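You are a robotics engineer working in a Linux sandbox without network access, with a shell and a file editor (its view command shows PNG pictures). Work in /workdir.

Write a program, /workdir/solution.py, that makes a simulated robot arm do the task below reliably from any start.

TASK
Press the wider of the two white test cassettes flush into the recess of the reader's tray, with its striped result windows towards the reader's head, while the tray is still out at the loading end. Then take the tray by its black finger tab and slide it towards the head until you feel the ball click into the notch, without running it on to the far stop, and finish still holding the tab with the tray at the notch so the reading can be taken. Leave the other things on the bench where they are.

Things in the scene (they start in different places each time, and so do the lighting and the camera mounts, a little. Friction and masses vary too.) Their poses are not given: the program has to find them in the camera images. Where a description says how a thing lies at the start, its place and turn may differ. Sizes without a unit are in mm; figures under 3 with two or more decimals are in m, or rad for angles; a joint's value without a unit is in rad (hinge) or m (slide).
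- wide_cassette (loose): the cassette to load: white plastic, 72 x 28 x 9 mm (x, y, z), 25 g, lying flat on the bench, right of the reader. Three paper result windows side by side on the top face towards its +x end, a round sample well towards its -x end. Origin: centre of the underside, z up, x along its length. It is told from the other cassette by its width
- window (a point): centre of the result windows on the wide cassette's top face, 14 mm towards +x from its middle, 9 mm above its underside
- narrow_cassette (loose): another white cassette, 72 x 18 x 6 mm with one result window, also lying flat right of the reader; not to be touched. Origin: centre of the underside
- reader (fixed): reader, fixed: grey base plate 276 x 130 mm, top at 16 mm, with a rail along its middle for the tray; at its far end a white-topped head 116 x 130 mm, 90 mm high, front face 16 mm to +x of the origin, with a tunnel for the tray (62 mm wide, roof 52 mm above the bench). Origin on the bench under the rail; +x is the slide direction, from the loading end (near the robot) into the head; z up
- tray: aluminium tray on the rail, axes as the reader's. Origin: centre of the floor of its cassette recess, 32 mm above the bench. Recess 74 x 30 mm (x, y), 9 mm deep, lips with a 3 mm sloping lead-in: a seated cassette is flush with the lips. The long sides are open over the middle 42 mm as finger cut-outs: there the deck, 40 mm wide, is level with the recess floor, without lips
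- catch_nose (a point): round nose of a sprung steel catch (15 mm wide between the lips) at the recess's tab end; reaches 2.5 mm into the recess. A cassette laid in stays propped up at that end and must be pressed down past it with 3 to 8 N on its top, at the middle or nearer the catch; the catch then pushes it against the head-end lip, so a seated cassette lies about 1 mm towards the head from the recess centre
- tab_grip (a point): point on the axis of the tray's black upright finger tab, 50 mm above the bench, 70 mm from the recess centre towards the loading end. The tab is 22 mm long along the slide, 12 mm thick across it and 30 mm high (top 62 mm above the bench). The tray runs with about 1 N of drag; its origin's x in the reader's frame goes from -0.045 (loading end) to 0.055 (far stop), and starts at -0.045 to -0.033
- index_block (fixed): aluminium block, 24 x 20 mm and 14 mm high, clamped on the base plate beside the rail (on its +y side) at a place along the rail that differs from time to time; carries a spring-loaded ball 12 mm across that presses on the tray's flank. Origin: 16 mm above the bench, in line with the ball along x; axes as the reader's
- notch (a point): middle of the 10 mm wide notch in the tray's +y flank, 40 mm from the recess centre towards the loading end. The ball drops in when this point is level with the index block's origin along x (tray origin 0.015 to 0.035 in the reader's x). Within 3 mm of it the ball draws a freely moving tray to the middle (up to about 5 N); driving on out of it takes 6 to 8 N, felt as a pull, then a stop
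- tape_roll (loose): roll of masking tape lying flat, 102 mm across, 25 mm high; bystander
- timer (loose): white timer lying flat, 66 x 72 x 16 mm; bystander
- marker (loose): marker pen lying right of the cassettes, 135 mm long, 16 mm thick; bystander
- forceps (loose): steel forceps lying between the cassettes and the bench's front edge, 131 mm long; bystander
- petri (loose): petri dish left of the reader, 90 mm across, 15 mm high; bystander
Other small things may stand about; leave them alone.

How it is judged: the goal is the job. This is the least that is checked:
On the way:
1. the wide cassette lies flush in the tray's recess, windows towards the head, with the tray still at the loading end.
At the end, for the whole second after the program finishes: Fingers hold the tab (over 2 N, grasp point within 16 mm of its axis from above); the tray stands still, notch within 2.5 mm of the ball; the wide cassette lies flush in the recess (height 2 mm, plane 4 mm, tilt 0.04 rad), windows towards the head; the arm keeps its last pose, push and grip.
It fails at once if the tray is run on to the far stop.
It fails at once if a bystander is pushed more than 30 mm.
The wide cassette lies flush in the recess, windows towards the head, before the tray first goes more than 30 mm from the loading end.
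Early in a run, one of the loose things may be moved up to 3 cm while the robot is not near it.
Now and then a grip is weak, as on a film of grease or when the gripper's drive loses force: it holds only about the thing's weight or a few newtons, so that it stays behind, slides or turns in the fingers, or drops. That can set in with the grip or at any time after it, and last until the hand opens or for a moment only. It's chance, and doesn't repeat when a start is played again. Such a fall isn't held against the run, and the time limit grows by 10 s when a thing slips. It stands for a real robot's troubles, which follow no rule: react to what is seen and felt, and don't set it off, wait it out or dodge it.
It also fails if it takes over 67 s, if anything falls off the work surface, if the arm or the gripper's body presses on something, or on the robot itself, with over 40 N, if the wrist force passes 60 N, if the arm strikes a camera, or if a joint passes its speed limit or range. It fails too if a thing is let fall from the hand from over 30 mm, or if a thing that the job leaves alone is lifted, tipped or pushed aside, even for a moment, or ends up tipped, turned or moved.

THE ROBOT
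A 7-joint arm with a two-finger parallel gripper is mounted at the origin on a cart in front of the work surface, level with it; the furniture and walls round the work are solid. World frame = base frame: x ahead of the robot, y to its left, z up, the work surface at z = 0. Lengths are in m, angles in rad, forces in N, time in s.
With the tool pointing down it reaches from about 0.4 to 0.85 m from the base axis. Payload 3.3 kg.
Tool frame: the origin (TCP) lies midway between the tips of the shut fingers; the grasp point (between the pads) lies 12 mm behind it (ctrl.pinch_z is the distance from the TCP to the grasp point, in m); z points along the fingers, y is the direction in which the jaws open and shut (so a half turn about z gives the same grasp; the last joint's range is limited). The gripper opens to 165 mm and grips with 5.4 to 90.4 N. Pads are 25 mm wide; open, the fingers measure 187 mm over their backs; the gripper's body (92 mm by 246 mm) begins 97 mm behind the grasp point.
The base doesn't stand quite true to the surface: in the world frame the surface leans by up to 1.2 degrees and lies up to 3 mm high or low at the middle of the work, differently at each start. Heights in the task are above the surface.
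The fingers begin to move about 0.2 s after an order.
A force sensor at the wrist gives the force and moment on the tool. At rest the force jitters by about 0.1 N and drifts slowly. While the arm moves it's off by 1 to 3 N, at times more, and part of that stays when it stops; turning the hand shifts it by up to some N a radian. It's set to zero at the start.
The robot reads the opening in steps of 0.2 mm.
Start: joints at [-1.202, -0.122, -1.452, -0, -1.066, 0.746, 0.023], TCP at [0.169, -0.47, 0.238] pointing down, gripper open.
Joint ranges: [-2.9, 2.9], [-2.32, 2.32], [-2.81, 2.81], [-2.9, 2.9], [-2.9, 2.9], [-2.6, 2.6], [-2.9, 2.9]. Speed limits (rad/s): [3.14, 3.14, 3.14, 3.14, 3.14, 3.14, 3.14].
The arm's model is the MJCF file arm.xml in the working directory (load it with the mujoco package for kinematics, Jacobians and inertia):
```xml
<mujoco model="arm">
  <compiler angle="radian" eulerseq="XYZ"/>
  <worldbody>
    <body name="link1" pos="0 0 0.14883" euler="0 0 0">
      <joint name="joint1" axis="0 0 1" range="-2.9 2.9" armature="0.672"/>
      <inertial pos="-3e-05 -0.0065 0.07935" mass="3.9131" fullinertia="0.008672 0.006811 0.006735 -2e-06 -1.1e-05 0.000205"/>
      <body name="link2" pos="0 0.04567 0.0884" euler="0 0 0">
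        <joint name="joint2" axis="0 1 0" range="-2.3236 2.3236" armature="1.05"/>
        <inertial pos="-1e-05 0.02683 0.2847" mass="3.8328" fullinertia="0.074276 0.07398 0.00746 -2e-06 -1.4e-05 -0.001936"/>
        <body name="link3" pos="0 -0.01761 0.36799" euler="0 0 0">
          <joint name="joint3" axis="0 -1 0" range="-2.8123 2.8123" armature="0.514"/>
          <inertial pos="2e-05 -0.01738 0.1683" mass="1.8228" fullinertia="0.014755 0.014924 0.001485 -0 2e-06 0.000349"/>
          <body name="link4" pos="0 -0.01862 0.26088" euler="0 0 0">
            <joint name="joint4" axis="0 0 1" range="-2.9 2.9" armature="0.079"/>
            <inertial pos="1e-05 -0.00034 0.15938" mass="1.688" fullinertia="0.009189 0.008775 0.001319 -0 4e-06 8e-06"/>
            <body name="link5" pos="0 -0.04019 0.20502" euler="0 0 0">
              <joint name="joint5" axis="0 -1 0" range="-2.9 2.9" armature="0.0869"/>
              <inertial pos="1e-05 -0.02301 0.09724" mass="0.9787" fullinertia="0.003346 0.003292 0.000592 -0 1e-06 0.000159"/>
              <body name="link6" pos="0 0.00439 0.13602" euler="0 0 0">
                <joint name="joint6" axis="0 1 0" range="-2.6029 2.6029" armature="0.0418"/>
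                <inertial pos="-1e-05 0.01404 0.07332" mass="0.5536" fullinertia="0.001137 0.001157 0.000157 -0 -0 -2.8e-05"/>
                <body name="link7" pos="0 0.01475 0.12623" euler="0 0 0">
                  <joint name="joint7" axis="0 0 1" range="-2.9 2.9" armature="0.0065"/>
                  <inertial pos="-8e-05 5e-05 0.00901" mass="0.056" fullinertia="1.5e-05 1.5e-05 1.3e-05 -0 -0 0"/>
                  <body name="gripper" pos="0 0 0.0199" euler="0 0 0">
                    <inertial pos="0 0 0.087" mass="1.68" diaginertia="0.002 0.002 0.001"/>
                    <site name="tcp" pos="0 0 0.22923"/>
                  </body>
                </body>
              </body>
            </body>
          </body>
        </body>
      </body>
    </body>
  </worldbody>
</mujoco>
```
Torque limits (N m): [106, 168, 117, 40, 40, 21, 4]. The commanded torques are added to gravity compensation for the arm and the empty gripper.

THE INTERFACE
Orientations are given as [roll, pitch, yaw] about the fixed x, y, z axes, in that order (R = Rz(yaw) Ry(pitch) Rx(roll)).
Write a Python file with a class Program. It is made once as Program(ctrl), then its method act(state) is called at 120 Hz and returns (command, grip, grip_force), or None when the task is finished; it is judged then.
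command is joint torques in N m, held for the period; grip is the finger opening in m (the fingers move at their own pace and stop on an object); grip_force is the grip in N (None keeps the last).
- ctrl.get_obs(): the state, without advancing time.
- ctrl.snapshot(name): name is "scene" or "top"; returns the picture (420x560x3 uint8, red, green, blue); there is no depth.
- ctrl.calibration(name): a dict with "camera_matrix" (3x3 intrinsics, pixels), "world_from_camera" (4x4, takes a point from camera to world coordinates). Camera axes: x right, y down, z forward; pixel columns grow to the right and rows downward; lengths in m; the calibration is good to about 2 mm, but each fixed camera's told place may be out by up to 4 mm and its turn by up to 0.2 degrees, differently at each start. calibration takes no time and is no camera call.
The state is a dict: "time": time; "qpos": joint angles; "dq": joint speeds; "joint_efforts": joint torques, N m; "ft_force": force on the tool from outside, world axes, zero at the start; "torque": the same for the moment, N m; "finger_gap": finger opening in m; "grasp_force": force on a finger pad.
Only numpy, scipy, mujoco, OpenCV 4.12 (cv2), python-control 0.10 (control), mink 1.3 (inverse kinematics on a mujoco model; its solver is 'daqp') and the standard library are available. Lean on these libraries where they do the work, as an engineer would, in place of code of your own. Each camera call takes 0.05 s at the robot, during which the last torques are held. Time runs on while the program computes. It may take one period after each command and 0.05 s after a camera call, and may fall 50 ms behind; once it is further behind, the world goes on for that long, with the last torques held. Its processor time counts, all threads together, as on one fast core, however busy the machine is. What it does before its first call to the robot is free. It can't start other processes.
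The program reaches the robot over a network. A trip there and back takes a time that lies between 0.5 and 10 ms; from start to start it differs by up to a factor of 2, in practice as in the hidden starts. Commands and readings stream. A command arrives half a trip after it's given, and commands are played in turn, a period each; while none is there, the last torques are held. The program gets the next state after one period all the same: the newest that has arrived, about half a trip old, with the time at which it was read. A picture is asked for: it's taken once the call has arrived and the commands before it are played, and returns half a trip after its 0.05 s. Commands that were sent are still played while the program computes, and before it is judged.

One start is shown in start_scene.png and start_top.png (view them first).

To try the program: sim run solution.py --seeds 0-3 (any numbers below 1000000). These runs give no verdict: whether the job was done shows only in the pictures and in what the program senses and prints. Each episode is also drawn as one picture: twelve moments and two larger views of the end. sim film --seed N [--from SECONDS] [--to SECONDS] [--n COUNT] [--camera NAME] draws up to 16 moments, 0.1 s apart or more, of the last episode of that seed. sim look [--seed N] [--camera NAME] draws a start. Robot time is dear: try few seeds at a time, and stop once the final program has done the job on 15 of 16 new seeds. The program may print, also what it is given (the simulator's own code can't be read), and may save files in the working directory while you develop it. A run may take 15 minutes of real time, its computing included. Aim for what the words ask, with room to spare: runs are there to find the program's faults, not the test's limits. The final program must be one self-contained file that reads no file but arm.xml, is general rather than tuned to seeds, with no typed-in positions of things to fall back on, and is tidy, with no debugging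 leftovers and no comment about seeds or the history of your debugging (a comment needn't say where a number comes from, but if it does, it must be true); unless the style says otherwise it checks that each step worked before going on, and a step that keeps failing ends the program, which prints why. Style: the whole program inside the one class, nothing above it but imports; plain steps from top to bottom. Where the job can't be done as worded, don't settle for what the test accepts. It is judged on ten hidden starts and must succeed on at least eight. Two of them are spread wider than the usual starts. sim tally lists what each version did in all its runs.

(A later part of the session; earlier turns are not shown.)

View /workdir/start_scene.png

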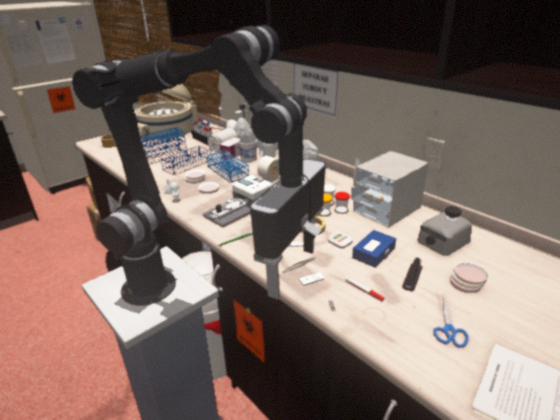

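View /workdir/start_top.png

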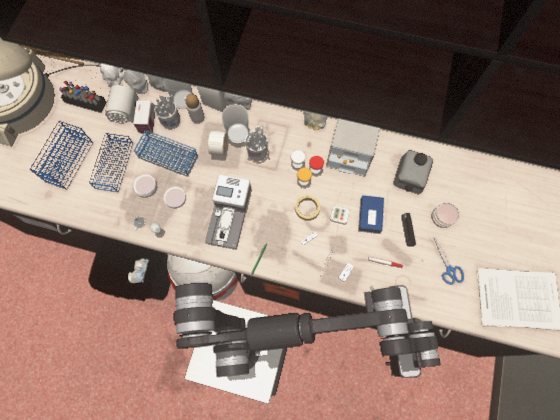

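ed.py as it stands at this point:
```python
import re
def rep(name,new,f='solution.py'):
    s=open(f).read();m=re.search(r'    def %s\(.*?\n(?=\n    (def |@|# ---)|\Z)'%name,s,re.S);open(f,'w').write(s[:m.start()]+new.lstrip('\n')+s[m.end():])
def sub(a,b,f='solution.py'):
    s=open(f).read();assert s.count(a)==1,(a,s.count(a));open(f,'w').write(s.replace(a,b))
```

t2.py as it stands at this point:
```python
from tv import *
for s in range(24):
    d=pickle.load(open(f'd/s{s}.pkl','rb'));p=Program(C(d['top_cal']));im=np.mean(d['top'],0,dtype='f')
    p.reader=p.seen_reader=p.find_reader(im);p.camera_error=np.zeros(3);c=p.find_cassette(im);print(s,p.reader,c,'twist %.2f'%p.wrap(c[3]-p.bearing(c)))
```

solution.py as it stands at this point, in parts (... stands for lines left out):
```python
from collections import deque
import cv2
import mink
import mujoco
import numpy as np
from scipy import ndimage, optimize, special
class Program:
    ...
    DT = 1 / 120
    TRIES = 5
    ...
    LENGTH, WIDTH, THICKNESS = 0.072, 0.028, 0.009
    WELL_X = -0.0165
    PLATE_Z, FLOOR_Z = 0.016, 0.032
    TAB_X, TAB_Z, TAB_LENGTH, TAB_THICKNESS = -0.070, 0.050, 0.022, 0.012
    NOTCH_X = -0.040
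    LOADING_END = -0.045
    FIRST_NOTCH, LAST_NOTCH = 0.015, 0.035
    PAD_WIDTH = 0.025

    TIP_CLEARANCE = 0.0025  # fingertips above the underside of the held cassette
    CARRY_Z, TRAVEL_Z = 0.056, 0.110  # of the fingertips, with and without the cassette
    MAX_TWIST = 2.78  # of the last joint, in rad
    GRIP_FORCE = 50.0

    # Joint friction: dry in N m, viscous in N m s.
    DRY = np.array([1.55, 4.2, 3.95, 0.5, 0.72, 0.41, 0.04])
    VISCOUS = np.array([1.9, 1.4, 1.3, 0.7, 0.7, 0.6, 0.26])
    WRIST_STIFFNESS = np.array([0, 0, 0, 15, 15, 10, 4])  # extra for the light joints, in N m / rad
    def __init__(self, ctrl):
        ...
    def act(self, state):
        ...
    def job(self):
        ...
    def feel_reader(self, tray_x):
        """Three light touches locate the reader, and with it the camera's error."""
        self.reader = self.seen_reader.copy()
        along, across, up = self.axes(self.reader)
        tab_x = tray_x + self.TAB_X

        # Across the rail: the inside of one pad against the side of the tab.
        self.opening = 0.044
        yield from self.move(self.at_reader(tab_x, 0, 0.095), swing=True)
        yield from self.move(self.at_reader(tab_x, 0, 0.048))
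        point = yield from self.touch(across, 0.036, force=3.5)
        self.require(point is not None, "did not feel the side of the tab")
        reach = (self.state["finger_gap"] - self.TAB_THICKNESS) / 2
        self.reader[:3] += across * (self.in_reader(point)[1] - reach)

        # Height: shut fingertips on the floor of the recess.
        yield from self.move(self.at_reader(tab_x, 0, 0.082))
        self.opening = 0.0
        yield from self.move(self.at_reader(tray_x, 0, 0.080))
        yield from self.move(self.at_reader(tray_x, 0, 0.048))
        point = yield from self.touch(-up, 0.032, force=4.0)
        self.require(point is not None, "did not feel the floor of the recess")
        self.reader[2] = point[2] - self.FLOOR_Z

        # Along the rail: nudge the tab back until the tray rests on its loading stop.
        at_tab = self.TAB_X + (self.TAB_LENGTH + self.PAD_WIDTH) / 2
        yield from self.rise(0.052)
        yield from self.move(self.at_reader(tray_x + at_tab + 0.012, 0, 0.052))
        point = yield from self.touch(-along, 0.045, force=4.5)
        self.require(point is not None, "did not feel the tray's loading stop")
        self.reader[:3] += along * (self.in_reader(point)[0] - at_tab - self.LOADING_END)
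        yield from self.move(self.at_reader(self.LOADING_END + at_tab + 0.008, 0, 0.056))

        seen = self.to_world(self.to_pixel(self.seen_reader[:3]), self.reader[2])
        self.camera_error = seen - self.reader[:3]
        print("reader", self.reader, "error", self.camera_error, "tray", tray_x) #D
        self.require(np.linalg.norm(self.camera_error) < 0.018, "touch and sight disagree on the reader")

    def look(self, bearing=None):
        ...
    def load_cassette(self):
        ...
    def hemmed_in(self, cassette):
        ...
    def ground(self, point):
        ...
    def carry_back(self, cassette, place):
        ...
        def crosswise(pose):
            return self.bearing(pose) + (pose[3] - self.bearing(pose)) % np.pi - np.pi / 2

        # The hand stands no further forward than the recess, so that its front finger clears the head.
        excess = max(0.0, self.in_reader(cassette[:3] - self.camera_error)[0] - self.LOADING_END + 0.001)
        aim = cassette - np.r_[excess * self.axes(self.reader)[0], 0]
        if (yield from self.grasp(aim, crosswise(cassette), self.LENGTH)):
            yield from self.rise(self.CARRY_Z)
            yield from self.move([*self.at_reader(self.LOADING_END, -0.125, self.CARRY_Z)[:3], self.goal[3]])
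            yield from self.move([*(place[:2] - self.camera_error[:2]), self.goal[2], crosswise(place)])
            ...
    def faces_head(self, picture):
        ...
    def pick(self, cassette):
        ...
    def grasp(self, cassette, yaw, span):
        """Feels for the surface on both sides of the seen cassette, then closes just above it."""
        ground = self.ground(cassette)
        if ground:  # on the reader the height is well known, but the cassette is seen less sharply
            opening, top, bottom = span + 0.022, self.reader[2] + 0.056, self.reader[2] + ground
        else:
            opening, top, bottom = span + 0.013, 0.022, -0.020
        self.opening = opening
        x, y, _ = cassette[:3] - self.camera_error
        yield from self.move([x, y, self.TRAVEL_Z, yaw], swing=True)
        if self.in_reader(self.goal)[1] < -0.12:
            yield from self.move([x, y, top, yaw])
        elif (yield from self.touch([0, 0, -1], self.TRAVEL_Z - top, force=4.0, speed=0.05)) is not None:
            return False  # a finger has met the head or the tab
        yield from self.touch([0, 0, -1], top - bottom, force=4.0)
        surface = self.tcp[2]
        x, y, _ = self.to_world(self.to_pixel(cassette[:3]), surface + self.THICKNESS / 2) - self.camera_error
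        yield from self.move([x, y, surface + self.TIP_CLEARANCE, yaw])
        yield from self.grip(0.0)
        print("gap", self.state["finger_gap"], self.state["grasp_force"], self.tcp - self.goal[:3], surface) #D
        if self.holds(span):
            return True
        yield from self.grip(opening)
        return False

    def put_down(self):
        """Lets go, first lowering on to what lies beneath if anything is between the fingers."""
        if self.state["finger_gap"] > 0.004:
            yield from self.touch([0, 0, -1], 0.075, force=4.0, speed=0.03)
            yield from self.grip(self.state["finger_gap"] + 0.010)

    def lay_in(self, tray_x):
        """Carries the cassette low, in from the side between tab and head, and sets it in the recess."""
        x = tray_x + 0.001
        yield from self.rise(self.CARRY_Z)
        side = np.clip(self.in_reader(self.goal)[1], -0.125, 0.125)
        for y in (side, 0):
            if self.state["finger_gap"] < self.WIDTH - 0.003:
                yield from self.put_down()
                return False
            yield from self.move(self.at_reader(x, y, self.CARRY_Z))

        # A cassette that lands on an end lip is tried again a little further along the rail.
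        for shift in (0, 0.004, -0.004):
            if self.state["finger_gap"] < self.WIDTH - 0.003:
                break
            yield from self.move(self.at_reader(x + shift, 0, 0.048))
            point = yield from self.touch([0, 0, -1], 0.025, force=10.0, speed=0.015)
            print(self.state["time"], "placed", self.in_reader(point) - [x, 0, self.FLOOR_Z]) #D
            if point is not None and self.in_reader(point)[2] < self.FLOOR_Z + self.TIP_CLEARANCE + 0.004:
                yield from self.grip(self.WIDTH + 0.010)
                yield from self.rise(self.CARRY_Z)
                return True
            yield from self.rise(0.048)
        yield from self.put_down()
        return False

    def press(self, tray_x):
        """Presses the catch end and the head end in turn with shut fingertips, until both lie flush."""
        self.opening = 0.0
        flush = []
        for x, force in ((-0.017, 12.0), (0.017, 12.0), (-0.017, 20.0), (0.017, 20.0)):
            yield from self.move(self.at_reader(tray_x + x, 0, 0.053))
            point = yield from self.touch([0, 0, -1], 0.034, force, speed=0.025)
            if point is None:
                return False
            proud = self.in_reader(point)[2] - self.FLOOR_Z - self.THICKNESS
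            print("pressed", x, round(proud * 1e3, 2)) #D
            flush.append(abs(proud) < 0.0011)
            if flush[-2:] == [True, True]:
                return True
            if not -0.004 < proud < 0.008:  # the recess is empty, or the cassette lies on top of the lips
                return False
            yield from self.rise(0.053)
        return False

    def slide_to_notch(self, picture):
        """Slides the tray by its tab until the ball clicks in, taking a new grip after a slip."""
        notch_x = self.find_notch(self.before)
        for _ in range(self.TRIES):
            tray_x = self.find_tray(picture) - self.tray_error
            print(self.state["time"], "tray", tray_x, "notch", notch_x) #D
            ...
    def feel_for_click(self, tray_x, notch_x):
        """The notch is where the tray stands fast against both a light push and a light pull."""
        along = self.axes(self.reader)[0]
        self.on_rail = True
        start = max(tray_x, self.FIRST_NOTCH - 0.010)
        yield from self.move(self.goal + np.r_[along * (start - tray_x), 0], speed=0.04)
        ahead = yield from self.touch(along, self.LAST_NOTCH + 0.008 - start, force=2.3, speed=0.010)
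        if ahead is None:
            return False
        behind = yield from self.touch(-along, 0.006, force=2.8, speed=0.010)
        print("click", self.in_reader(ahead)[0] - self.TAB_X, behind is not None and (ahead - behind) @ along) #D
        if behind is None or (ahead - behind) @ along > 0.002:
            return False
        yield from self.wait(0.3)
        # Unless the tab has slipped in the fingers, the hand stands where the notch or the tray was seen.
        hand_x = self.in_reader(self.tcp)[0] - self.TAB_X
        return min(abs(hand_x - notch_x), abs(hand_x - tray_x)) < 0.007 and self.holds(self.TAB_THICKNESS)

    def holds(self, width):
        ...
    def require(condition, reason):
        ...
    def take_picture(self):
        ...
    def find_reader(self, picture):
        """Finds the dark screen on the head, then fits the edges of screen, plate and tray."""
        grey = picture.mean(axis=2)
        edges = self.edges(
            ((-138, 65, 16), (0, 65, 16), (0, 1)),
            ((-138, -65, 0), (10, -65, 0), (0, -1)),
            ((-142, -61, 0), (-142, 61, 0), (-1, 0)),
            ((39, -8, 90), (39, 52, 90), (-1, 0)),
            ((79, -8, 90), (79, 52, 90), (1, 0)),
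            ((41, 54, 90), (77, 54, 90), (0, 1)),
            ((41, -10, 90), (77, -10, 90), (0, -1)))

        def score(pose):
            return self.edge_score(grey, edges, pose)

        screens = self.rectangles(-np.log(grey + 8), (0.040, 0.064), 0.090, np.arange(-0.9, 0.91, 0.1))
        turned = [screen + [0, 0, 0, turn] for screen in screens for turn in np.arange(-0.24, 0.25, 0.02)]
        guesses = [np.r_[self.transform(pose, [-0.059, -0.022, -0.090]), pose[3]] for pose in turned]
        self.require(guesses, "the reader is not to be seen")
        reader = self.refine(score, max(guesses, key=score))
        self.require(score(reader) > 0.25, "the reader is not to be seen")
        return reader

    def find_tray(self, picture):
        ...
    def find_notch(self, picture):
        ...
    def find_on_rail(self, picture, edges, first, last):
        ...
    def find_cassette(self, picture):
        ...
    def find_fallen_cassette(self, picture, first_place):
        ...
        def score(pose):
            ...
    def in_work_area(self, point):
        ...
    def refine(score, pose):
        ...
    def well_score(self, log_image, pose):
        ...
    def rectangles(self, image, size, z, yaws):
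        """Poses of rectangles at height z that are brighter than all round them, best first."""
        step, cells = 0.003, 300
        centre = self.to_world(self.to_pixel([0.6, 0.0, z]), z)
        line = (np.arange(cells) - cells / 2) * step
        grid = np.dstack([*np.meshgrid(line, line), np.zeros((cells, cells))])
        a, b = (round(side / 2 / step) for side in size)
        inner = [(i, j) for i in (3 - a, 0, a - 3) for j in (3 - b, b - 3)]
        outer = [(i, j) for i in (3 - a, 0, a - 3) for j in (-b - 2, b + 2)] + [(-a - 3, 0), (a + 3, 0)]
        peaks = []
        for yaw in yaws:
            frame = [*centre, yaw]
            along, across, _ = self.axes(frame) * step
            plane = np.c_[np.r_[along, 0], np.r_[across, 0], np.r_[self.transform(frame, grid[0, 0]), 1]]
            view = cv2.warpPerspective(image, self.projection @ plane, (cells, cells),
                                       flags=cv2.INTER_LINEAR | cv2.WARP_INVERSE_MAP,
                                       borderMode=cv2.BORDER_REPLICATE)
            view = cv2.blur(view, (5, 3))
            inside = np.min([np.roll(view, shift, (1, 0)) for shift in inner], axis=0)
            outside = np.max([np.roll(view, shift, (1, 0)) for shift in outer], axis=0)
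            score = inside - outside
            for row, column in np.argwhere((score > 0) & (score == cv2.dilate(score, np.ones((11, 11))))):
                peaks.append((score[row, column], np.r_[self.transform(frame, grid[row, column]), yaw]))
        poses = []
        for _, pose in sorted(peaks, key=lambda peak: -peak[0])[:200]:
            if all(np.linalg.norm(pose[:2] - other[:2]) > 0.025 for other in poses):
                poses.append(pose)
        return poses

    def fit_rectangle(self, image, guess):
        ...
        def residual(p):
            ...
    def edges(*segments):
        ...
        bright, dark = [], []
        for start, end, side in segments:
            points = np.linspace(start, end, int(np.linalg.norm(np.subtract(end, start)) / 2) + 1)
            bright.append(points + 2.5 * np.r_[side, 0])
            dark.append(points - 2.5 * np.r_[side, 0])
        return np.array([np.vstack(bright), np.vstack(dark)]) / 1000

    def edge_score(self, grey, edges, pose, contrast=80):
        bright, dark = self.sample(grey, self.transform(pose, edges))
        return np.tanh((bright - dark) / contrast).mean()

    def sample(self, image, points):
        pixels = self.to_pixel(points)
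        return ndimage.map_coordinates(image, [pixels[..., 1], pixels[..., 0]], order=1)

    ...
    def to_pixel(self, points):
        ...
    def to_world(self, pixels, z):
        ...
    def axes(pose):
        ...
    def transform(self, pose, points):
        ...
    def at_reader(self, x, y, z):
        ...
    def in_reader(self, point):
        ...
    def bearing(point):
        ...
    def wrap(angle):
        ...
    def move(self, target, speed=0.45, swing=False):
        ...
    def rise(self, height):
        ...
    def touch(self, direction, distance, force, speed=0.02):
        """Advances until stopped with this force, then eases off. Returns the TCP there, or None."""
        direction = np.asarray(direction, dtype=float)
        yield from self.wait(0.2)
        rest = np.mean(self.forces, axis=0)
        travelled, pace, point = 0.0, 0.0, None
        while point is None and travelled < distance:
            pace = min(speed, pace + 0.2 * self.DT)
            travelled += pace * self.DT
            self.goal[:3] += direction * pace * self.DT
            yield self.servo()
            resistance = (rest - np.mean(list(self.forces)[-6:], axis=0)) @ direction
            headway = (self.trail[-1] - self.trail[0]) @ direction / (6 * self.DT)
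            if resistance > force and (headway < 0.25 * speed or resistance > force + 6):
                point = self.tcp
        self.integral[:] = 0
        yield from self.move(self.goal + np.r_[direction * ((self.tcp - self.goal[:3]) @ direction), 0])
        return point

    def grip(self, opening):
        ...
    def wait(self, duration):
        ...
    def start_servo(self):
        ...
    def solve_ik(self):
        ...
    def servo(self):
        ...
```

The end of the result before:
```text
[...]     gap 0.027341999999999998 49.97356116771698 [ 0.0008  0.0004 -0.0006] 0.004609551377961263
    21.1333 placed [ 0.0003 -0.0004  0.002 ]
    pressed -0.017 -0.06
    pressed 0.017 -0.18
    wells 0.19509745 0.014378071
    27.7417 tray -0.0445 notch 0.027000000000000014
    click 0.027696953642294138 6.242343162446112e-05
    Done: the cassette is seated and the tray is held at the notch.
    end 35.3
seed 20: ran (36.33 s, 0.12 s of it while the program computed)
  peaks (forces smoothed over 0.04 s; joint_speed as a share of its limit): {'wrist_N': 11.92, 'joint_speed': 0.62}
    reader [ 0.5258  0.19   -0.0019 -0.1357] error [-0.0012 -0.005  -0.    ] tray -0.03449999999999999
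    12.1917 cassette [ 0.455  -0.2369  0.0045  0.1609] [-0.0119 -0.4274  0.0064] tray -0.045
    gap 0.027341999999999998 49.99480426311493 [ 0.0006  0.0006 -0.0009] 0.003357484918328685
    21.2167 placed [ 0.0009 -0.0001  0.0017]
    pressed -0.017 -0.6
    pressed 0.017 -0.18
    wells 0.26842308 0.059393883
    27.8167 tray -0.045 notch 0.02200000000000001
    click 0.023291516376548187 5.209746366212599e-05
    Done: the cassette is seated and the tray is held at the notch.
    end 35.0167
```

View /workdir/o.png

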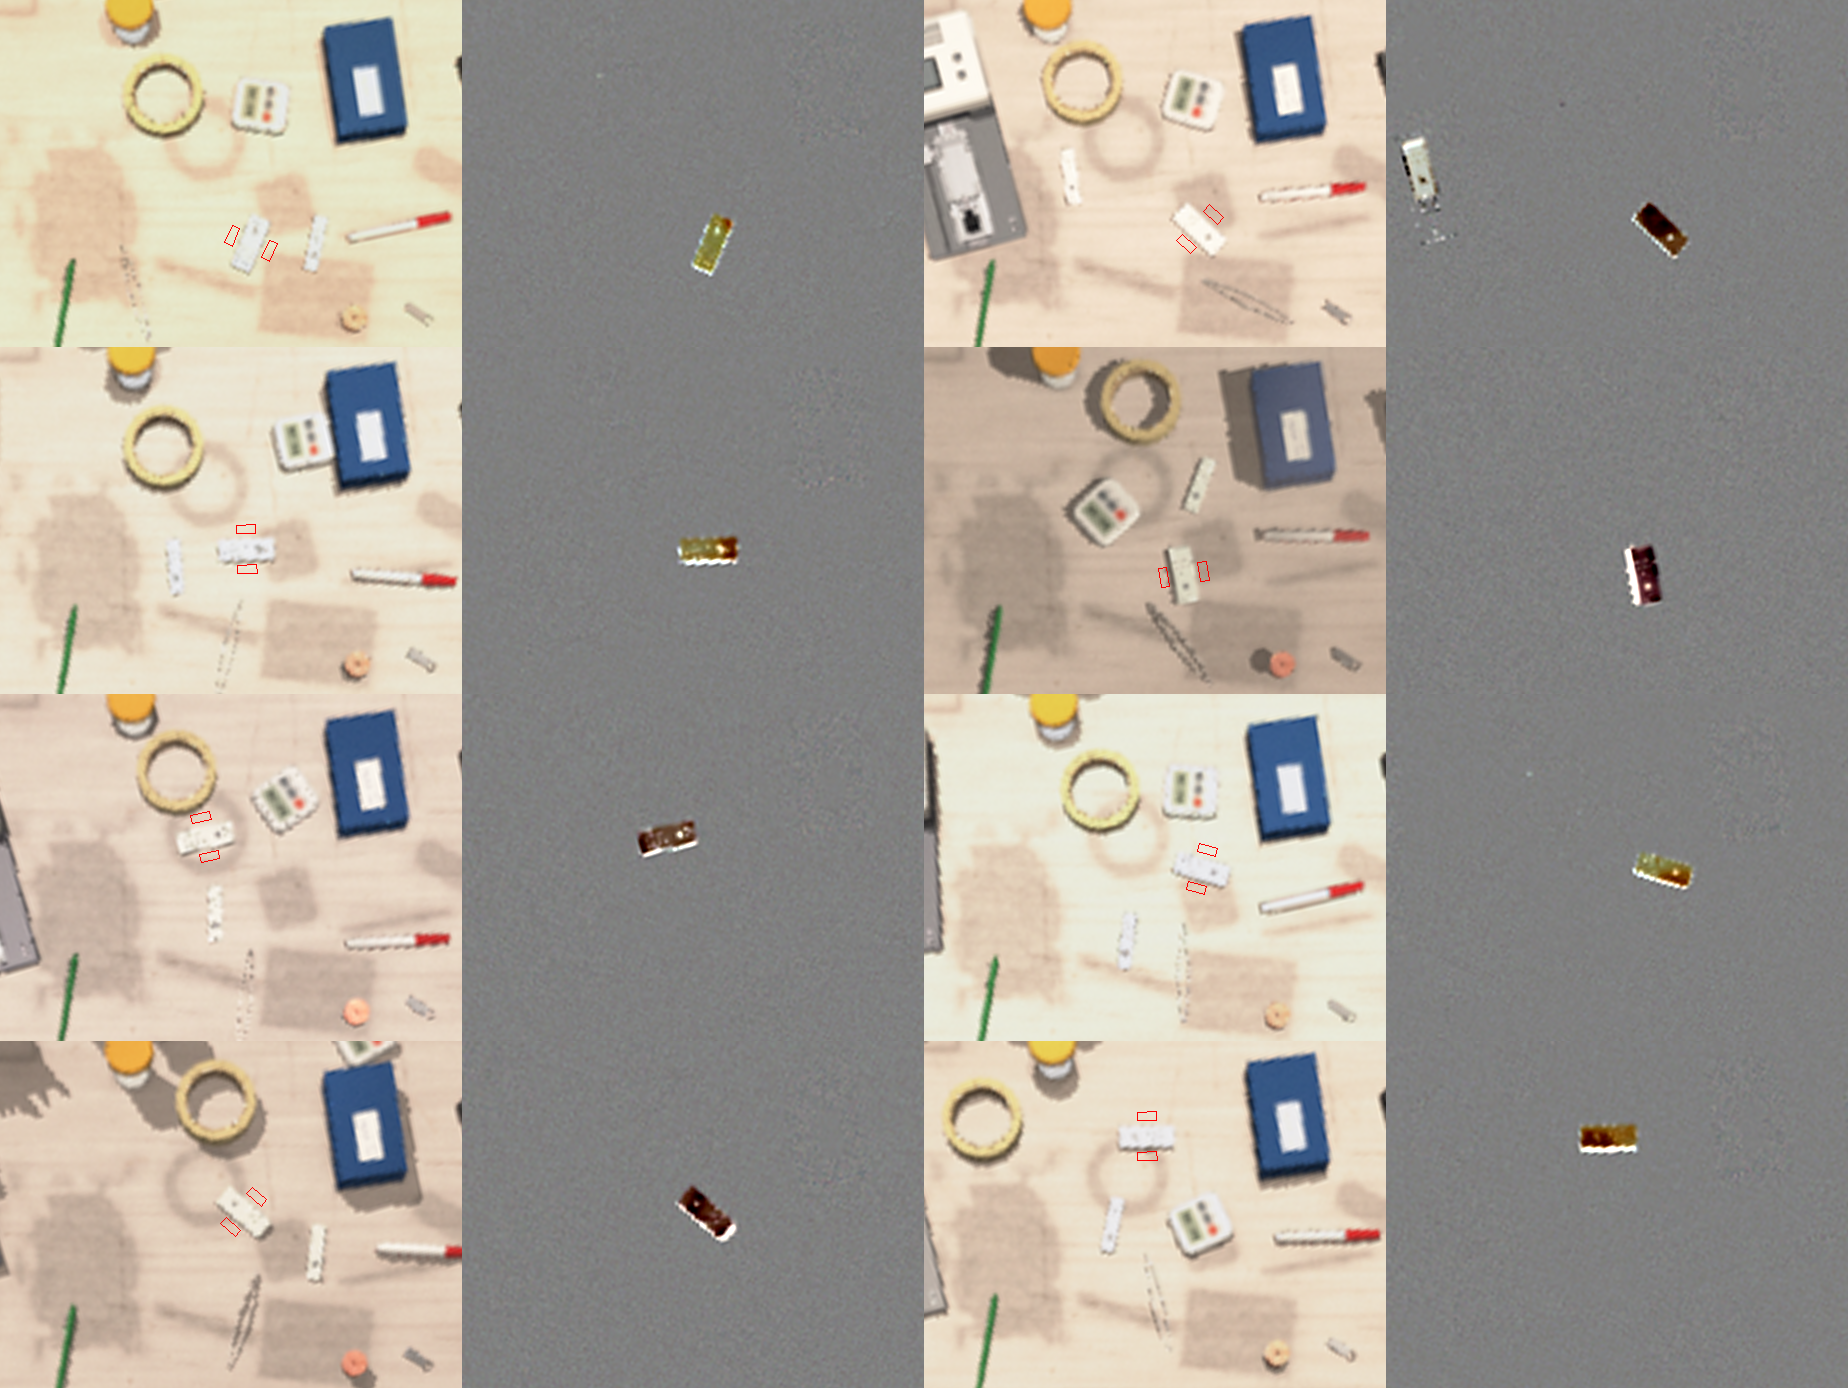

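```bash
cd /workdir; cp solution.py d/with_prints.py; sed -i '/#D$/d' solution.py; python3 - <<'E'
from ed import *
rep('lay_in','''
    def lay_in(self, tray_x):
        """Carries the cassette low, in from the side between tab and head, and sets it in the recess."""
        def lost():
            return self.state["finger_gap"] < self.WIDTH - 0.003

        yield from self.rise(self.CARRY_Z)
        for y in (max(self.in_reader(self.goal)[1], self.BESIDE_READER), 0):
            if not lost():
                yield from self.move(self.at_reader(tray_x, y, self.CARRY_Z))

        # A cassette that lands on an end lip is tried again a little further along the rail.
        for shift in (0, -0.004, 0.004):
            if lost():
                break
            yield from self.move(self.at_reader(tray_x + shift, 0, 0.048))
            point = yield from self.touch(self.DOWN, 0.025, force=10.0, speed=0.015)
            if point is not None and self.in_reader(point)[2] < self.FLOOR_Z + self.TIP_CLEARANCE + 0.004:
                yield from self.grip(self.WIDTH + 0.010)
                yield from self.rise(self.CARRY_Z)
                return True
            yield from self.rise(0.048)
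        yield from self.put_down()
        return False
''')
rep('press','''
    def press(self, tray_x):
        """Presses the catch end and the head end in turn with shut fingertips, until both lie flush."""
        self.opening = 0.0
        proud = []
        for x, force in ((-0.017, 12.0), (0.017, 12.0), (-0.017, 20.0), (0.017, 20.0), (-0.017, 20.0)):
            yield from self.move(self.at_reader(tray_x + x, 0, 0.053))
            point = yield from self.touch(self.DOWN, 0.034, force, speed=0.025)
            if point is None:
                return False
            proud.append(self.in_reader(point)[2] - self.FLOOR_Z - self.THICKNESS)
            worst = np.abs(proud[-2:]).max()
            if len(proud) > 1 and worst < 0.0011:
                print(f"Both ends are flush within {worst * 1000:.1f} mm after {len(proud)} presses.")
                return True
            if not -0.004 < proud[-1] < 0.008:  # the recess is empty, or the cassette lies on the lips
                return False
            yield from self.rise(0.053)
        return False
''')
s=open('solution.py').read().replace('touch([0, 0, -1],','touch(self.DOWN,').replace('touch(-up,','touch(self.DOWN,').replace('along, across, up =','along, across, _ =');open('solution.py','w').write(s)
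sub('''        direction = np.asarray(direction, dtype=float)
''','')
sub('''    TRIES = 5
''','''    TRIES = 5
    DOWN = np.array([0.0, 0.0, -1.0])
''')
sub('''    MAX_TWIST =''','''    BESIDE_READER = -0.125  # y in the reader's frame at which a carried cassette clears the head
    MAX_TWIST =''')
sub('''            yield from self.move([*self.at_reader(self.LOADING_END, -0.125, self.CARRY_Z)[:3], self.goal[3]])
''','''            beside = self.at_reader(self.LOADING_END, self.BESIDE_READER, self.CARRY_Z)
            yield from self.move([*beside[:3], self.goal[3]])
''')
sub('''        return min(abs(hand_x''','''        print(f"The click was felt at x = {hand_x * 1000:.1f} mm and expected at {notch_x * 1000:.1f} mm.")
        return min(abs(hand_x''')
sub('fits the edges of screen, plate and tray','fits the edges of the screen and the plate')
sub('''        step, cells = 0.003, 300
        centre = self.to_world(self.to_pixel([0.6, 0.0, z]), z)
''','''        # The search covers a 1 m square over the arm's reach.
        step, cells, centre = 0.003, 334, [0.6, 0.0, z]
''')
sub('''    def edge_score(self, grey, edges, pose, contrast=80):
''','''    def edge_score(self, grey, edges, pose, contrast=80):
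        """From -1 to 1: how well the edges of a thing at this pose match the image."""
''')
E
cat solution.py; awk 'length>115' solution.py; python3 t2.py | wc -l; sim run solution.py --seeds 100-103
```

```text
from collections import deque

import cv2
import mink
import mujoco
import numpy as np
from scipy import ndimage, optimize, special


class Program:
    """Loads the wide cassette into the reader's tray and slides the tray to the notch.

    The steps are generators that yield one command per control period. A pose is
    (x, y, z, yaw); the hand always points down, its jaws closing across the yaw direction.
    """

    DT = 1 / 120
    TRIES = 5
    DOWN = np.array([0.0, 0.0, -1.0])

    # Sizes of the things, in m.
    LENGTH, WIDTH, THICKNESS = 0.072, 0.028, 0.009
    WELL_X = -0.0165
    PLATE_Z, FLOOR_Z = 0.016, 0.032
    TAB_X, TAB_Z, TAB_LENGTH, TAB_THICKNESS = -0.070, 0.050, 0.022, 0.012
    NOTCH_X = -0.040
    LOADING_END = -0.045
    FIRST_NOTCH, LAST_NOTCH = 0.015, 0.035
    PAD_WIDTH = 0.025

    TIP_CLEARANCE = 0.0025  # fingertips above the underside of the held cassette
    CARRY_Z, TRAVEL_Z = 0.056, 0.110  # of the fingertips, with and without the cassette
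    BESIDE_READER = -0.125  # y in the reader's frame at which a carried cassette clears the head
    MAX_TWIST = 2.78  # of the last joint, in rad
    GRIP_FORCE = 50.0

    # Joint friction: dry in N m, viscous in N m s.
    DRY = np.array([1.55, 4.2, 3.95, 0.5, 0.72, 0.41, 0.04])
    VISCOUS = np.array([1.9, 1.4, 1.3, 0.7, 0.7, 0.6, 0.26])
    WRIST_STIFFNESS = np.array([0, 0, 0, 15, 15, 10, 4])  # extra for the light joints, in N m / rad

    def __init__(self, ctrl):
        self.ctrl = ctrl
        self.model = mujoco.MjModel.from_xml_path("arm.xml")
        self.model.opt.gravity[:] = 0  # the robot compensates gravity itself
        self.data = mujoco.MjData(self.model)
        self.ik = mink.Configuration(self.model)
        self.hand_task = mink.FrameTask("tcp", "site", position_cost=1.0, orientation_cost=0.5)
        self.posture_task = mink.PostureTask(self.model, cost=1e-3)
        calibration = ctrl.calibration("top")
        camera_from_world = np.linalg.inv(calibration["world_from_camera"])
        self.projection = calibration["camera_matrix"] @ camera_from_world[:3]
        self.speeds = deque([np.zeros(7)] * 3, maxlen=3)
        self.forces = deque(maxlen=16)
        self.trail = deque(maxlen=7)
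        self.steps = self.job()

    def act(self, state):
        self.state = state
        self.speeds.append(np.array(state["dq"]))
        self.forces.append(np.array(state["ft_force"]))
        self.data.qpos[:] = state["qpos"]
        self.data.qvel[:] = state["dq"]
        mujoco.mj_forward(self.model, self.data)
        self.tcp = self.data.site("tcp").xpos.copy()
        self.trail.append(self.tcp)
        try:
            return next(self.steps, None)
        except RuntimeError as reason:
            print(f"Stopped: {reason}")
            return None

    # ------------------------------------------------------------------ the job

    def job(self):
        self.start_servo()
        picture = yield from self.take_picture()
        self.seen_reader = self.find_reader(picture)
        yield from self.feel_reader(self.find_tray(picture))
        picture = yield from self.load_cassette()
        yield from self.slide_to_notch(picture)
        print("Done: the cassette is seated and the tray is held at the notch.")

    def feel_reader(self, tray_x):
        """Three light touches locate the reader, and with it the camera's error."""
        self.reader = self.seen_reader.copy()
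        along, across, _ = self.axes(self.reader)
        tab_x = tray_x + self.TAB_X

        # Across the rail: the inside of one pad against the side of the tab.
        self.opening = 0.044
        yield from self.move(self.at_reader(tab_x, 0, 0.095), swing=True)
        yield from self.move(self.at_reader(tab_x, 0, 0.048))
        point = yield from self.touch(across, 0.036, force=3.5)
        self.require(point is not None, "did not feel the side of the tab")
        reach = (self.state["finger_gap"] - self.TAB_THICKNESS) / 2
        self.reader[:3] += across * (self.in_reader(point)[1] - reach)

        # Height: shut fingertips on the floor of the recess.
        yield from self.move(self.at_reader(tab_x, 0, 0.082))
        self.opening = 0.0
        yield from self.move(self.at_reader(tray_x, 0, 0.080))
        yield from self.move(self.at_reader(tray_x, 0, 0.048))
        point = yield from self.touch(self.DOWN, 0.032, force=4.0)
        self.require(point is not None, "did not feel the floor of the recess")
        self.reader[2] = point[2] - self.FLOOR_Z

        # Along the rail: nudge the tab back until the tray rests on its loading stop.
        at_tab = self.TAB_X + (self.TAB_LENGTH + self.PAD_WIDTH) / 2
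        yield from self.rise(0.052)
        yield from self.move(self.at_reader(tray_x + at_tab + 0.012, 0, 0.052))
        point = yield from self.touch(-along, 0.045, force=4.5)
        self.require(point is not None, "did not feel the tray's loading stop")
        self.reader[:3] += along * (self.in_reader(point)[0] - at_tab - self.LOADING_END)
        yield from self.move(self.at_reader(self.LOADING_END + at_tab + 0.008, 0, 0.056))

        seen = self.to_world(self.to_pixel(self.seen_reader[:3]), self.reader[2])
        self.camera_error = seen - self.reader[:3]
        self.require(np.linalg.norm(self.camera_error) < 0.018, "touch and sight disagree on the reader")

    def look(self, bearing=None):
        """Swings the arm out of the camera's way, by default left of the reader, and takes a picture."""
        if bearing is None:
            bearing = self.bearing(self.reader) + 0.6
        if self.goal[2] < self.TRAVEL_Z:
            yield from self.rise(self.TRAVEL_Z)
        yield from self.move([0.45 * np.cos(bearing), 0.45 * np.sin(bearing), 0.17, bearing], swing=True)
        yield from self.wait(0.1)
        return (yield from self.take_picture())

    def load_cassette(self):
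        """Picks, lays in and presses until the cassette is felt flush and seen the right way round."""
        picture = self.before = yield from self.look()
        self.tray_error = self.find_tray(picture) - self.LOADING_END
        first_place = None
        for attempt in range(self.TRIES):
            tray_x = self.find_tray(picture) - self.tray_error
            self.require(tray_x < self.LOADING_END + 0.022, "the tray has left the loading end")
            cassette = self.find_cassette(picture)
            if cassette is None and attempt > 0:
                cassette = self.find_fallen_cassette(picture, first_place)
            if cassette is None:
                cassette = self.find_cassette((yield from self.look(self.start_bearing)))
            self.require(cassette is not None, "the wide cassette is not to be seen lying face up")
            if attempt == 0:
                first_place = cassette

            flush = False
            if attempt > 0 and self.hemmed_in(cassette):
                yield from self.carry_back(cassette, first_place)
            elif (yield from self.pick(cassette)) and (yield from self.lay_in(tray_x)):
                flush = yield from self.press(tray_x)
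            picture = yield from self.look()
            if flush and self.faces_head(picture):
                return picture
            print("The cassette is not seated yet.")
        raise RuntimeError("could not seat the cassette")

    def hemmed_in(self, cassette):
        """Whether the plate or the tray stands where a finger would come down beside the cassette."""
        fingers = self.transform(cassette, [[x, y, 0] for x in (-0.013, 0.013) for y in (-0.032, 0.032)])
        return max(map(self.ground, fingers)) > self.ground(cassette)

    def ground(self, point):
        """Height above the bench of what lies under a seen point: tray, plate or the bench itself."""
        x, y, _ = self.in_reader(point[:3] - self.camera_error)
        if abs(x) > 0.142 or abs(y) > 0.065:
            return 0.0
        return self.FLOOR_Z if abs(y) < 0.024 else self.PLATE_Z

    def carry_back(self, cassette, place):
        """Takes the cassette by its ends and returns it to the free place it came from."""
        def crosswise(pose):
            return self.bearing(pose) + (pose[3] - self.bearing(pose)) % np.pi - np.pi / 2

        # The hand stands no further forward than the recess, so that its front finger clears the head.
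        excess = max(0.0, self.in_reader(cassette[:3] - self.camera_error)[0] - self.LOADING_END + 0.001)
        aim = cassette - np.r_[excess * self.axes(self.reader)[0], 0]
        if (yield from self.grasp(aim, crosswise(cassette), self.LENGTH)):
            yield from self.rise(self.CARRY_Z)
            beside = self.at_reader(self.LOADING_END, self.BESIDE_READER, self.CARRY_Z)
            yield from self.move([*beside[:3], self.goal[3]])
            yield from self.move([*(place[:2] - self.camera_error[:2]), self.goal[2], crosswise(place)])
            yield from self.put_down()

    def faces_head(self, picture):
        """Whether the cassette in the recess shows its sample well at the tab end."""
        centre = [self.find_tray(picture) + 0.001, 0, self.FLOOR_Z + self.THICKNESS / 2]
        pose = np.r_[self.transform(self.seen_reader, centre), self.seen_reader[3]]
        green = np.log(picture[..., 1] + 8)
        return self.well_score(green, pose) > max(0.03, self.well_score(green, pose + [0, 0, 0, np.pi]))

    def pick(self, cassette):
        """Takes the seen cassette by its sides, with the hand's yaw towards the windows."""
        bearing = self.bearing(cassette)
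        twist = self.wrap(cassette[3] - bearing)
        if abs(twist) > self.MAX_TWIST:
            # Beyond the last joint's range: take it the other way round and turn it a little first.
            half_turn = np.copysign(np.pi, twist)
            if not (yield from self.grasp(cassette, bearing + twist - half_turn, self.WIDTH)):
                return False
            twist = np.copysign(self.MAX_TWIST, twist)
            yield from self.move(self.goal + [0, 0, 0.004, 0])
            yield from self.move([*self.goal[:3], bearing + twist - half_turn])
            yield from self.put_down()
            yield from self.rise(self.TRAVEL_Z)
        return (yield from self.grasp(cassette, bearing + twist, self.WIDTH))

    def grasp(self, cassette, yaw, span):
        """Feels for the surface on both sides of the seen cassette, then closes just above it."""
        ground = self.ground(cassette)
        if ground:  # on the reader the height is well known, but the cassette is seen less sharply
            opening, top, bottom = span + 0.022, self.reader[2] + 0.056, self.reader[2] + ground
        else:
            opening, top, bottom = span + 0.013, 0.022, -0.020
        self.opening = opening
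        x, y, _ = cassette[:3] - self.camera_error
        yield from self.move([x, y, self.TRAVEL_Z, yaw], swing=True)
        if self.in_reader(self.goal)[1] < -0.12:
            yield from self.move([x, y, top, yaw])
        elif (yield from self.touch(self.DOWN, self.TRAVEL_Z - top, force=4.0, speed=0.05)) is not None:
            return False  # a finger has met the head or the tab
        yield from self.touch(self.DOWN, top - bottom, force=4.0)
        surface = self.tcp[2]
        x, y, _ = self.to_world(self.to_pixel(cassette[:3]), surface + self.THICKNESS / 2) - self.camera_error
        yield from self.move([x, y, surface + self.TIP_CLEARANCE, yaw])
        yield from self.grip(0.0)
        if self.holds(span):
            return True
        yield from self.grip(opening)
        return False

    def put_down(self):
        """Lets go, first lowering on to what lies beneath if anything is between the fingers."""
        if self.state["finger_gap"] > 0.004:
            yield from self.touch(self.DOWN, 0.075, force=4.0, speed=0.03)
            yield from self.grip(self.state["finger_gap"] + 0.010)

    def lay_in(self, tray_x):
        """Carries the cassette low, in from the side between tab and head, and sets it in the recess."""
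        def lost():
            return self.state["finger_gap"] < self.WIDTH - 0.003

        yield from self.rise(self.CARRY_Z)
        for y in (max(self.in_reader(self.goal)[1], self.BESIDE_READER), 0):
            if not lost():
                yield from self.move(self.at_reader(tray_x, y, self.CARRY_Z))

        # A cassette that lands on an end lip is tried again a little further along the rail.
        for shift in (0, -0.004, 0.004):
            if lost():
                break
            yield from self.move(self.at_reader(tray_x + shift, 0, 0.048))
            point = yield from self.touch(self.DOWN, 0.025, force=10.0, speed=0.015)
            if point is not None and self.in_reader(point)[2] < self.FLOOR_Z + self.TIP_CLEARANCE + 0.004:
                yield from self.grip(self.WIDTH + 0.010)
                yield from self.rise(self.CARRY_Z)
                return True
            yield from self.rise(0.048)
        yield from self.put_down()
        return False

    def press(self, tray_x):
        """Presses the catch end and the head end in turn with shut fingertips, until both lie flush."""
        self.opening = 0.0
        proud = []
        for x, force in ((-0.017, 12.0), (0.017, 12.0), (-0.017, 20.0), (0.017, 20.0), (-0.017, 20.0)):
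            yield from self.move(self.at_reader(tray_x + x, 0, 0.053))
            point = yield from self.touch(self.DOWN, 0.034, force, speed=0.025)
            if point is None:
                return False
            proud.append(self.in_reader(point)[2] - self.FLOOR_Z - self.THICKNESS)
            worst = np.abs(proud[-2:]).max()
            if len(proud) > 1 and worst < 0.0011:
                print(f"Both ends are flush within {worst * 1000:.1f} mm after {len(proud)} presses.")
                return True
            if not -0.004 < proud[-1] < 0.008:  # the recess is empty, or the cassette lies on the lips
                return False
            yield from self.rise(0.053)
        return False

    def slide_to_notch(self, picture):
        """Slides the tray by its tab until the ball clicks in, taking a new grip after a slip."""
        notch_x = self.find_notch(self.before)
        for _ in range(self.TRIES):
            tray_x = self.find_tray(picture) - self.tray_error
            self.opening = 0.030
            yield from self.move(self.at_reader(tray_x + self.TAB_X, 0, 0.105), swing=True)
            yield from self.move(self.at_reader(tray_x + self.TAB_X, 0, self.TAB_Z - 0.008))
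            yield from self.grip(0.0)
            if self.holds(self.TAB_THICKNESS) and (yield from self.feel_for_click(tray_x, notch_x)):
                return
            print("The tray is not held at the notch yet.")
            yield from self.grip(0.030)
            self.on_rail = False
            picture = yield from self.look()
        raise RuntimeError("could not bring the tray to the notch")

    def feel_for_click(self, tray_x, notch_x):
        """The notch is where the tray stands fast against both a light push and a light pull."""
< truncated lines 301-405 >
..., 4.5), (36, 12, 4.5), (-1, 0)),
            ((-36, -12, 4.5), (-36, 12, 4.5), (1, 0)))
        face = outline[0] * [0.95, 0.85, 1]
        well = np.array([self.WELL_X, 0, self.THICKNESS / 2])
        white = np.median(self.sample(before[..., 1], self.transform(first_place, face)))
        changed = np.tanh(np.abs(now - before).max(axis=2) / 0.05)
        likeness = np.exp(-((green - white) / 0.12) ** 2) + 0.5 * changed
        spots = [cv2.morphologyEx(p[..., 1], cv2.MORPH_BLACKHAT, np.ones((5, 5))) for p in (picture, self.before)]
        new = spots[0] - spots[1]

        def score(pose):
            return (self.sample(likeness, self.transform(pose, face)).mean()
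                    + 0.5 * self.edge_score(green, outline, pose, contrast=0.1)
                    + 0.3 * np.tanh(self.sample(new, self.transform(pose, [well]))[0] / 30))

        pixels = np.argwhere((new > 6) & (new == cv2.dilate(new, np.ones((3, 3)))))[:, ::-1]
        pixels = [pixel for pixel, point in zip(pixels, self.to_world(pixels, 0.0)) if self.in_work_area(point)]
        guesses = []
        for pixel in sorted(pixels, key=lambda p: -new[p[1], p[0]])[:40]:
            ground = self.reader[2] + self.ground(self.to_world(pixel, self.FLOOR_Z))
            spot = self.to_world(pixel, ground + self.THICKNESS)
            poses = [np.r_[self.transform([*spot, yaw], -well), yaw] for yaw in np.arange(0, 2 * np.pi, 0.1)]
            if self.well_score(green, poses[0]) > 0.05:
                guesses.append(max(poses, key=score))
        fits = [self.refine(score, guess) for guess in sorted(guesses, key=score)[-3:]]
        return max((pose for pose in fits if score(pose) > 1.2), key=score, default=None)

    def in_work_area(self, point):
        """Within reach in front of the robot, and on the reader or to the right of it."""
        return point[0] > 0.28 and np.hypot(*point[:2]) < 0.85 and self.in_reader(point)[1] < 0.08

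    @staticmethod
    def refine(score, pose):
        """The pose nearby, at the same height, with the highest score."""
        steps = np.array([[0.003, 0, 0, 0], [0, 0.003, 0, 0], [0, 0, 0, 0.02]])
        fit = optimize.minimize(lambda p: -score(pose + p @ steps), np.zeros(3), method="Nelder-Mead",
                                options={"initial_simplex": np.eye(4, 3), "xatol": 0.02})
        return pose + fit.x @ steps

    def well_score(self, log_image, pose):
        """How much darker than its surroundings the cassette is where the sample well should be."""
        shifts = np.arange(-0.002, 0.0021, 0.001)
        centres = np.array([[[self.WELL_X + x, y, self.THICKNESS / 2]] for x in shifts for y in shifts])
        angles = np.arange(12) * np.pi / 6
        circle = np.c_[np.cos(angles), np.sin(angles), np.zeros(12)]
        spot = self.sample(log_image, self.transform(pose, centres + 0.002 * circle)).mean(axis=1)
        ring = self.sample(log_image, self.transform(pose, centres + 0.009 * circle))
        return np.max(np.percentile(ring, 30, axis=1) - spot)

    def rectangles(self, image, size, z, yaws):
        """Poses of rectangles at height z that are brighter than all round them, best first."""
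        # The search covers a 1 m square over the arm's reach.
        step, cells, centre = 0.003, 334, [0.6, 0.0, z]
        line = (np.arange(cells) - cells / 2) * step
        grid = np.dstack([*np.meshgrid(line, line), np.zeros((cells, cells))])
        a, b = (round(side / 2 / step) for side in size)
        inner = [(i, j) for i in (3 - a, 0, a - 3) for j in (3 - b, b - 3)]
        outer = [(i, j) for i in (3 - a, 0, a - 3) for j in (-b - 2, b + 2)] + [(-a - 3, 0), (a + 3, 0)]
        peaks = []
        for yaw in yaws:
            frame = [*centre, yaw]
            along, across, _ = self.axes(frame) * step
            plane = np.c_[np.r_[along, 0], np.r_[across, 0], np.r_[self.transform(frame, grid[0, 0]), 1]]
            view = cv2.warpPerspective(image, self.projection @ plane, (cells, cells),
                                       flags=cv2.INTER_LINEAR | cv2.WARP_INVERSE_MAP,
                                       borderMode=cv2.BORDER_REPLICATE)
            view = cv2.blur(view, (5, 3))
            inside = np.min([np.roll(view, shift, (1, 0)) for shift in inner], axis=0)
            outside = np.max([np.roll(view, shift, (1, 0)) for shift in outer], axis=0)
            score = inside - outside
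            for row, column in np.argwhere((score > 0) & (score == cv2.dilate(score, np.ones((11, 11))))):
                peaks.append((score[row, column], np.r_[self.transform(frame, grid[row, column]), yaw]))
        poses = []
        for _, pose in sorted(peaks, key=lambda peak: -peak[0])[:200]:
            if all(np.linalg.norm(pose[:2] - other[:2]) > 0.025 for other in poses):
                poses.append(pose)
        return poses

    def fit_rectangle(self, image, guess):
        """Fits a blurred cassette-sized rectangle to the pixels: pose, length, width, misfit."""
        pixels = np.mgrid[-16:17, -16:17].reshape(2, -1).T + self.to_pixel(guess[:3]).astype(int)
        points = self.to_world(pixels, guess[2])
        near = np.all(np.abs((points - guess[:3]) @ self.axes(guess).T) < [0.047, 0.024, 1], axis=1)
        points, values = points[near], image[pixels[near, 1], pixels[near, 0]]
        values = (values - values.mean()) / values.std()

        def residual(p):
            pose = [p[0], p[1], guess[2], p[2]]
            local = ((points - pose[:3]) @ self.axes(pose).T)[:, :2]
            cover = special.ndtr((p[3:] / 2 - np.abs(local)) / 0.002).prod(axis=1)
            basis = np.c_[cover, np.ones(len(cover)), local * (1 - cover[:, None])]
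            return basis @ np.linalg.lstsq(basis, values, rcond=None)[0] - values

        start = [guess[0], guess[1], guess[3], self.LENGTH, self.WIDTH]
        fit = optimize.least_squares(residual, start, x_scale=[1, 1, 30, 1, 1], max_nfev=15)
        x, y, yaw, length, width = fit.x
        return np.array([x, y, guess[2], yaw]), length, width, np.mean(fit.fun ** 2)

    @staticmethod
    def edges(*segments):
        """Points on the bright and dark sides of edges given as (from, to, bright side), in mm."""
        bright, dark = [], []
        for start, end, side in segments:
            points = np.linspace(start, end, int(np.linalg.norm(np.subtract(end, start)) / 2) + 1)
            bright.append(points + 2.5 * np.r_[side, 0])
            dark.append(points - 2.5 * np.r_[side, 0])
        return np.array([np.vstack(bright), np.vstack(dark)]) / 1000

    def edge_score(self, grey, edges, pose, contrast=80):
        """From -1 to 1: how well the edges of a thing at this pose match the image."""
        bright, dark = self.sample(grey, self.transform(pose, edges))
        return np.tanh((bright - dark) / contrast).mean()

    def sample(self, image, points):
        pixels = self.to_pixel(points)
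        return ndimage.map_coordinates(image, [pixels[..., 1], pixels[..., 0]], order=1)

    # ------------------------------------------------------------------ geometry

    def to_pixel(self, points):
        p = np.asarray(points) @ self.projection[:, :3].T + self.projection[:, 3]
        return p[..., :2] / p[..., 2:]

    def to_world(self, pixels, z):
        """Where the rays through these pixels meet the height z."""
        inverse = np.linalg.inv(self.projection[:, :3])
        eye = -inverse @ self.projection[:, 3]
        rays = pixels @ inverse[:, :2].T + inverse[:, 2]
        return eye + rays * (z - eye[2]) / rays[..., 2:]

    @staticmethod
    def axes(pose):
        c, s = np.cos(pose[3]), np.sin(pose[3])
        return np.array([[c, s, 0], [-s, c, 0], [0, 0, 1]])

    def transform(self, pose, points):
        return np.asarray(points) @ self.axes(pose) + pose[:3]

    def at_reader(self, x, y, z):
        """Hand pose at a point of the reader's frame, jaws across the rail."""
        return np.r_[self.transform(self.reader, [x, y, z]), self.reader[3]]

    def in_reader(self, point):
        return self.axes(self.reader) @ (point[:3] - self.reader[:3])

    @staticmethod
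    def bearing(point):
        return np.arctan2(point[1], point[0])

    @staticmethod
    def wrap(angle):
        return (angle + np.pi) % (2 * np.pi) - np.pi

    # ------------------------------------------------------------------ moving

    def move(self, target, speed=0.45, swing=False):
        """Minimum-jerk move, in a straight line or swinging round the base."""
        start, end = self.goal.copy(), np.array(target, dtype=float)
        distance, turn = np.linalg.norm(end[:3] - start[:3]), abs(end[3] - start[3])
        twist = abs(end[3] - self.bearing(end) - start[3] + self.bearing(start))
        duration = max(0.2 + 1.6 * np.sqrt(distance), distance / speed, twist / 1.25, 0.9 * np.sqrt(turn))
        if swing:
            for pose in (start, end):
                pose[:2] = np.hypot(*pose[:2]), self.bearing(pose)
        for u in np.linspace(0, 1, round(duration / self.DT) + 1)[1:]:
            self.goal = start + (end - start) * u ** 3 * (10 - 15 * u + 6 * u ** 2)
            if swing:
                self.goal[:2] = self.goal[0] * np.cos(self.goal[1]), self.goal[0] * np.sin(self.goal[1])
            yield self.servo()

    def rise(self, height):
        yield from self.move([*self.goal[:2], self.reader[2] + height, self.goal[3]])

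    def touch(self, direction, distance, force, speed=0.02):
        """Advances until stopped with this force, then eases off. Returns the TCP there, or None."""
        yield from self.wait(0.2)
        rest = np.mean(self.forces, axis=0)
        travelled, pace, point = 0.0, 0.0, None
        while point is None and travelled < distance:
            pace = min(speed, pace + 0.2 * self.DT)
            travelled += pace * self.DT
            self.goal[:3] += direction * pace * self.DT
            yield self.servo()
            resistance = (rest - np.mean(list(self.forces)[-6:], axis=0)) @ direction
            headway = (self.trail[-1] - self.trail[0]) @ direction / (6 * self.DT)
            if resistance > force and (headway < 0.25 * speed or resistance > force + 6):
                point = self.tcp
        self.integral[:] = 0
        yield from self.move(self.goal + np.r_[direction * ((self.tcp - self.goal[:3]) @ direction), 0])
        return point

    def grip(self, opening):
        """Orders the fingers and waits until they have come to rest."""
        self.opening = opening
        yield from self.wait(0.3)
        for _ in range(15):
            gap = self.state["finger_gap"]
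            yield from self.wait(0.1)
            if abs(self.state["finger_gap"] - gap) < 0.0005:
                break

    def wait(self, duration):
        for _ in range(round(duration / self.DT)):
            yield self.servo()

    def start_servo(self):
        q = np.array(self.state["qpos"])
        self.ik.update(q)
        self.posture_task.set_target(q)
        self.goal = np.r_[self.tcp, q[0] - q[6]]
        self.start_bearing = self.bearing(self.tcp)
        self.opening = self.state["finger_gap"]
        self.integral = np.zeros(7)
        self.on_rail, self.give = False, np.zeros(3)
        for _ in range(5):
            self.solve_ik()
        self.wanted = deque([(self.ik.q, np.zeros(7))] * 3, maxlen=3)

    def solve_ik(self):
        """Steps the wanted joint angles to the goal pose, and returns their speeds."""
        rotation = mink.SO3.from_rpy_radians(0.0, np.pi, self.goal[3])
        self.hand_task.set_target(mink.SE3.from_rotation_and_translation(rotation, self.goal[:3] + self.give))
        speed = mink.solve_ik(self.ik, [self.hand_task, self.posture_task], self.DT, "daqp")
        self.ik.integrate_inplace(speed, self.DT)
        return speed

    def servo(self):
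        """One command towards the goal pose: inertia-weighted PID with friction compensation."""
        # While it holds the tab, the hand gives way across the rail.
        crosswise = self.axes(self.reader)[1:]
        give = crosswise.T @ crosswise @ (self.tcp - self.goal[:3]) if self.on_rail else 0
        self.give += 5 * self.DT * (give - self.give)

        speed = self.solve_ik()
        acceleration = np.clip((speed - self.wanted[-1][1]) / self.DT, -8, 8)
        self.wanted.append((self.ik.q, speed))
        # Readings lag behind commands, so they are compared with what was wanted two periods ago.
        error = self.wanted[0][0] - self.state["qpos"]
        # Averaging speeds read two periods apart cancels the arm's 30 Hz vibration.
        speed_error = self.wanted[0][1] - (self.speeds[0] + self.speeds[2]) / 2

        spring, drive = np.zeros(7), np.zeros(7)
        mujoco.mj_mulM(self.model, self.data, spring, 200 * error)
        mujoco.mj_mulM(self.model, self.data, drive, acceleration + 24 * speed_error)
        spring += self.WRIST_STIFFNESS * error
        self.integral = np.clip(self.integral + 3 * spring * self.DT, -0.35 * self.DRY, 0.35 * self.DRY)
        friction = 0.9 * self.DRY * np.tanh((speed + 5 * error) / 0.008) + self.VISCOUS * speed
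        return drive + spring + self.integral + friction + self.data.qfrc_bias, self.opening, self.GRIP_FORCE
24
seed 100: ran (37.13 s, 0.13 s of it while the program computed)
  peaks (forces smoothed over 0.04 s; joint_speed as a share of its limit): {'wrist_N': 11.53, 'joint_speed': 0.75}
  printed:
    Both ends are flush within 0.3 mm after 2 presses.
    The click was felt at x = 28.3 mm and expected at 27.0 mm.
    Done: the cassette is seated and the tray is held at the notch.
seed 101: ran (36.66 s, 0.16 s of it while the program computed)
  peaks (forces smoothed over 0.04 s; joint_speed as a share of its limit): {'wrist_N': 11.16, 'joint_speed': 0.78}
  printed:
    Both ends are flush within 0.7 mm after 2 presses.
    The click was felt at x = 18.2 mm and expected at 17.5 mm.
    Done: the cassette is seated and the tray is held at the notch.
seed 102: ran (36.38 s, 0.14 s of it while the program computed)
  peaks (forces smoothed over 0.04 s; joint_speed as a share of its limit): {'wrist_N': 10.88, 'joint_speed': 0.77}
  printed:
    Both ends are flush within 0.3 mm after 2 presses.
    The click was felt at x = 15.9 mm and expected at 17.5 mm.
    Done: the cassette is seated and the tray is held at the notch.
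seed 103: ran (37.07 s, 0.15 s of it while the program computed)
  peaks (forces smoothed over 0.04 s; joint_speed as a share of its limit): {'wrist_N': 11.05, 'joint_speed': 0.64}
  printed:
    Both ends are flush within 0.4 mm after 2 presses.
    The click was felt at x = 33.0 mm and expected at 32.5 mm.
    Done: the cassette is seated and the tray is held at the notch.
seed 100 drawn, picture: /workdir/pics/film_46_100.png
seed 101 drawn, picture: /workdir/pics/film_46_101.png
seed 102 drawn, picture: /workdir/pics/film_46_102.png
seed 103 drawn, picture: /workdir/pics/film_46_103.png
4 run
```

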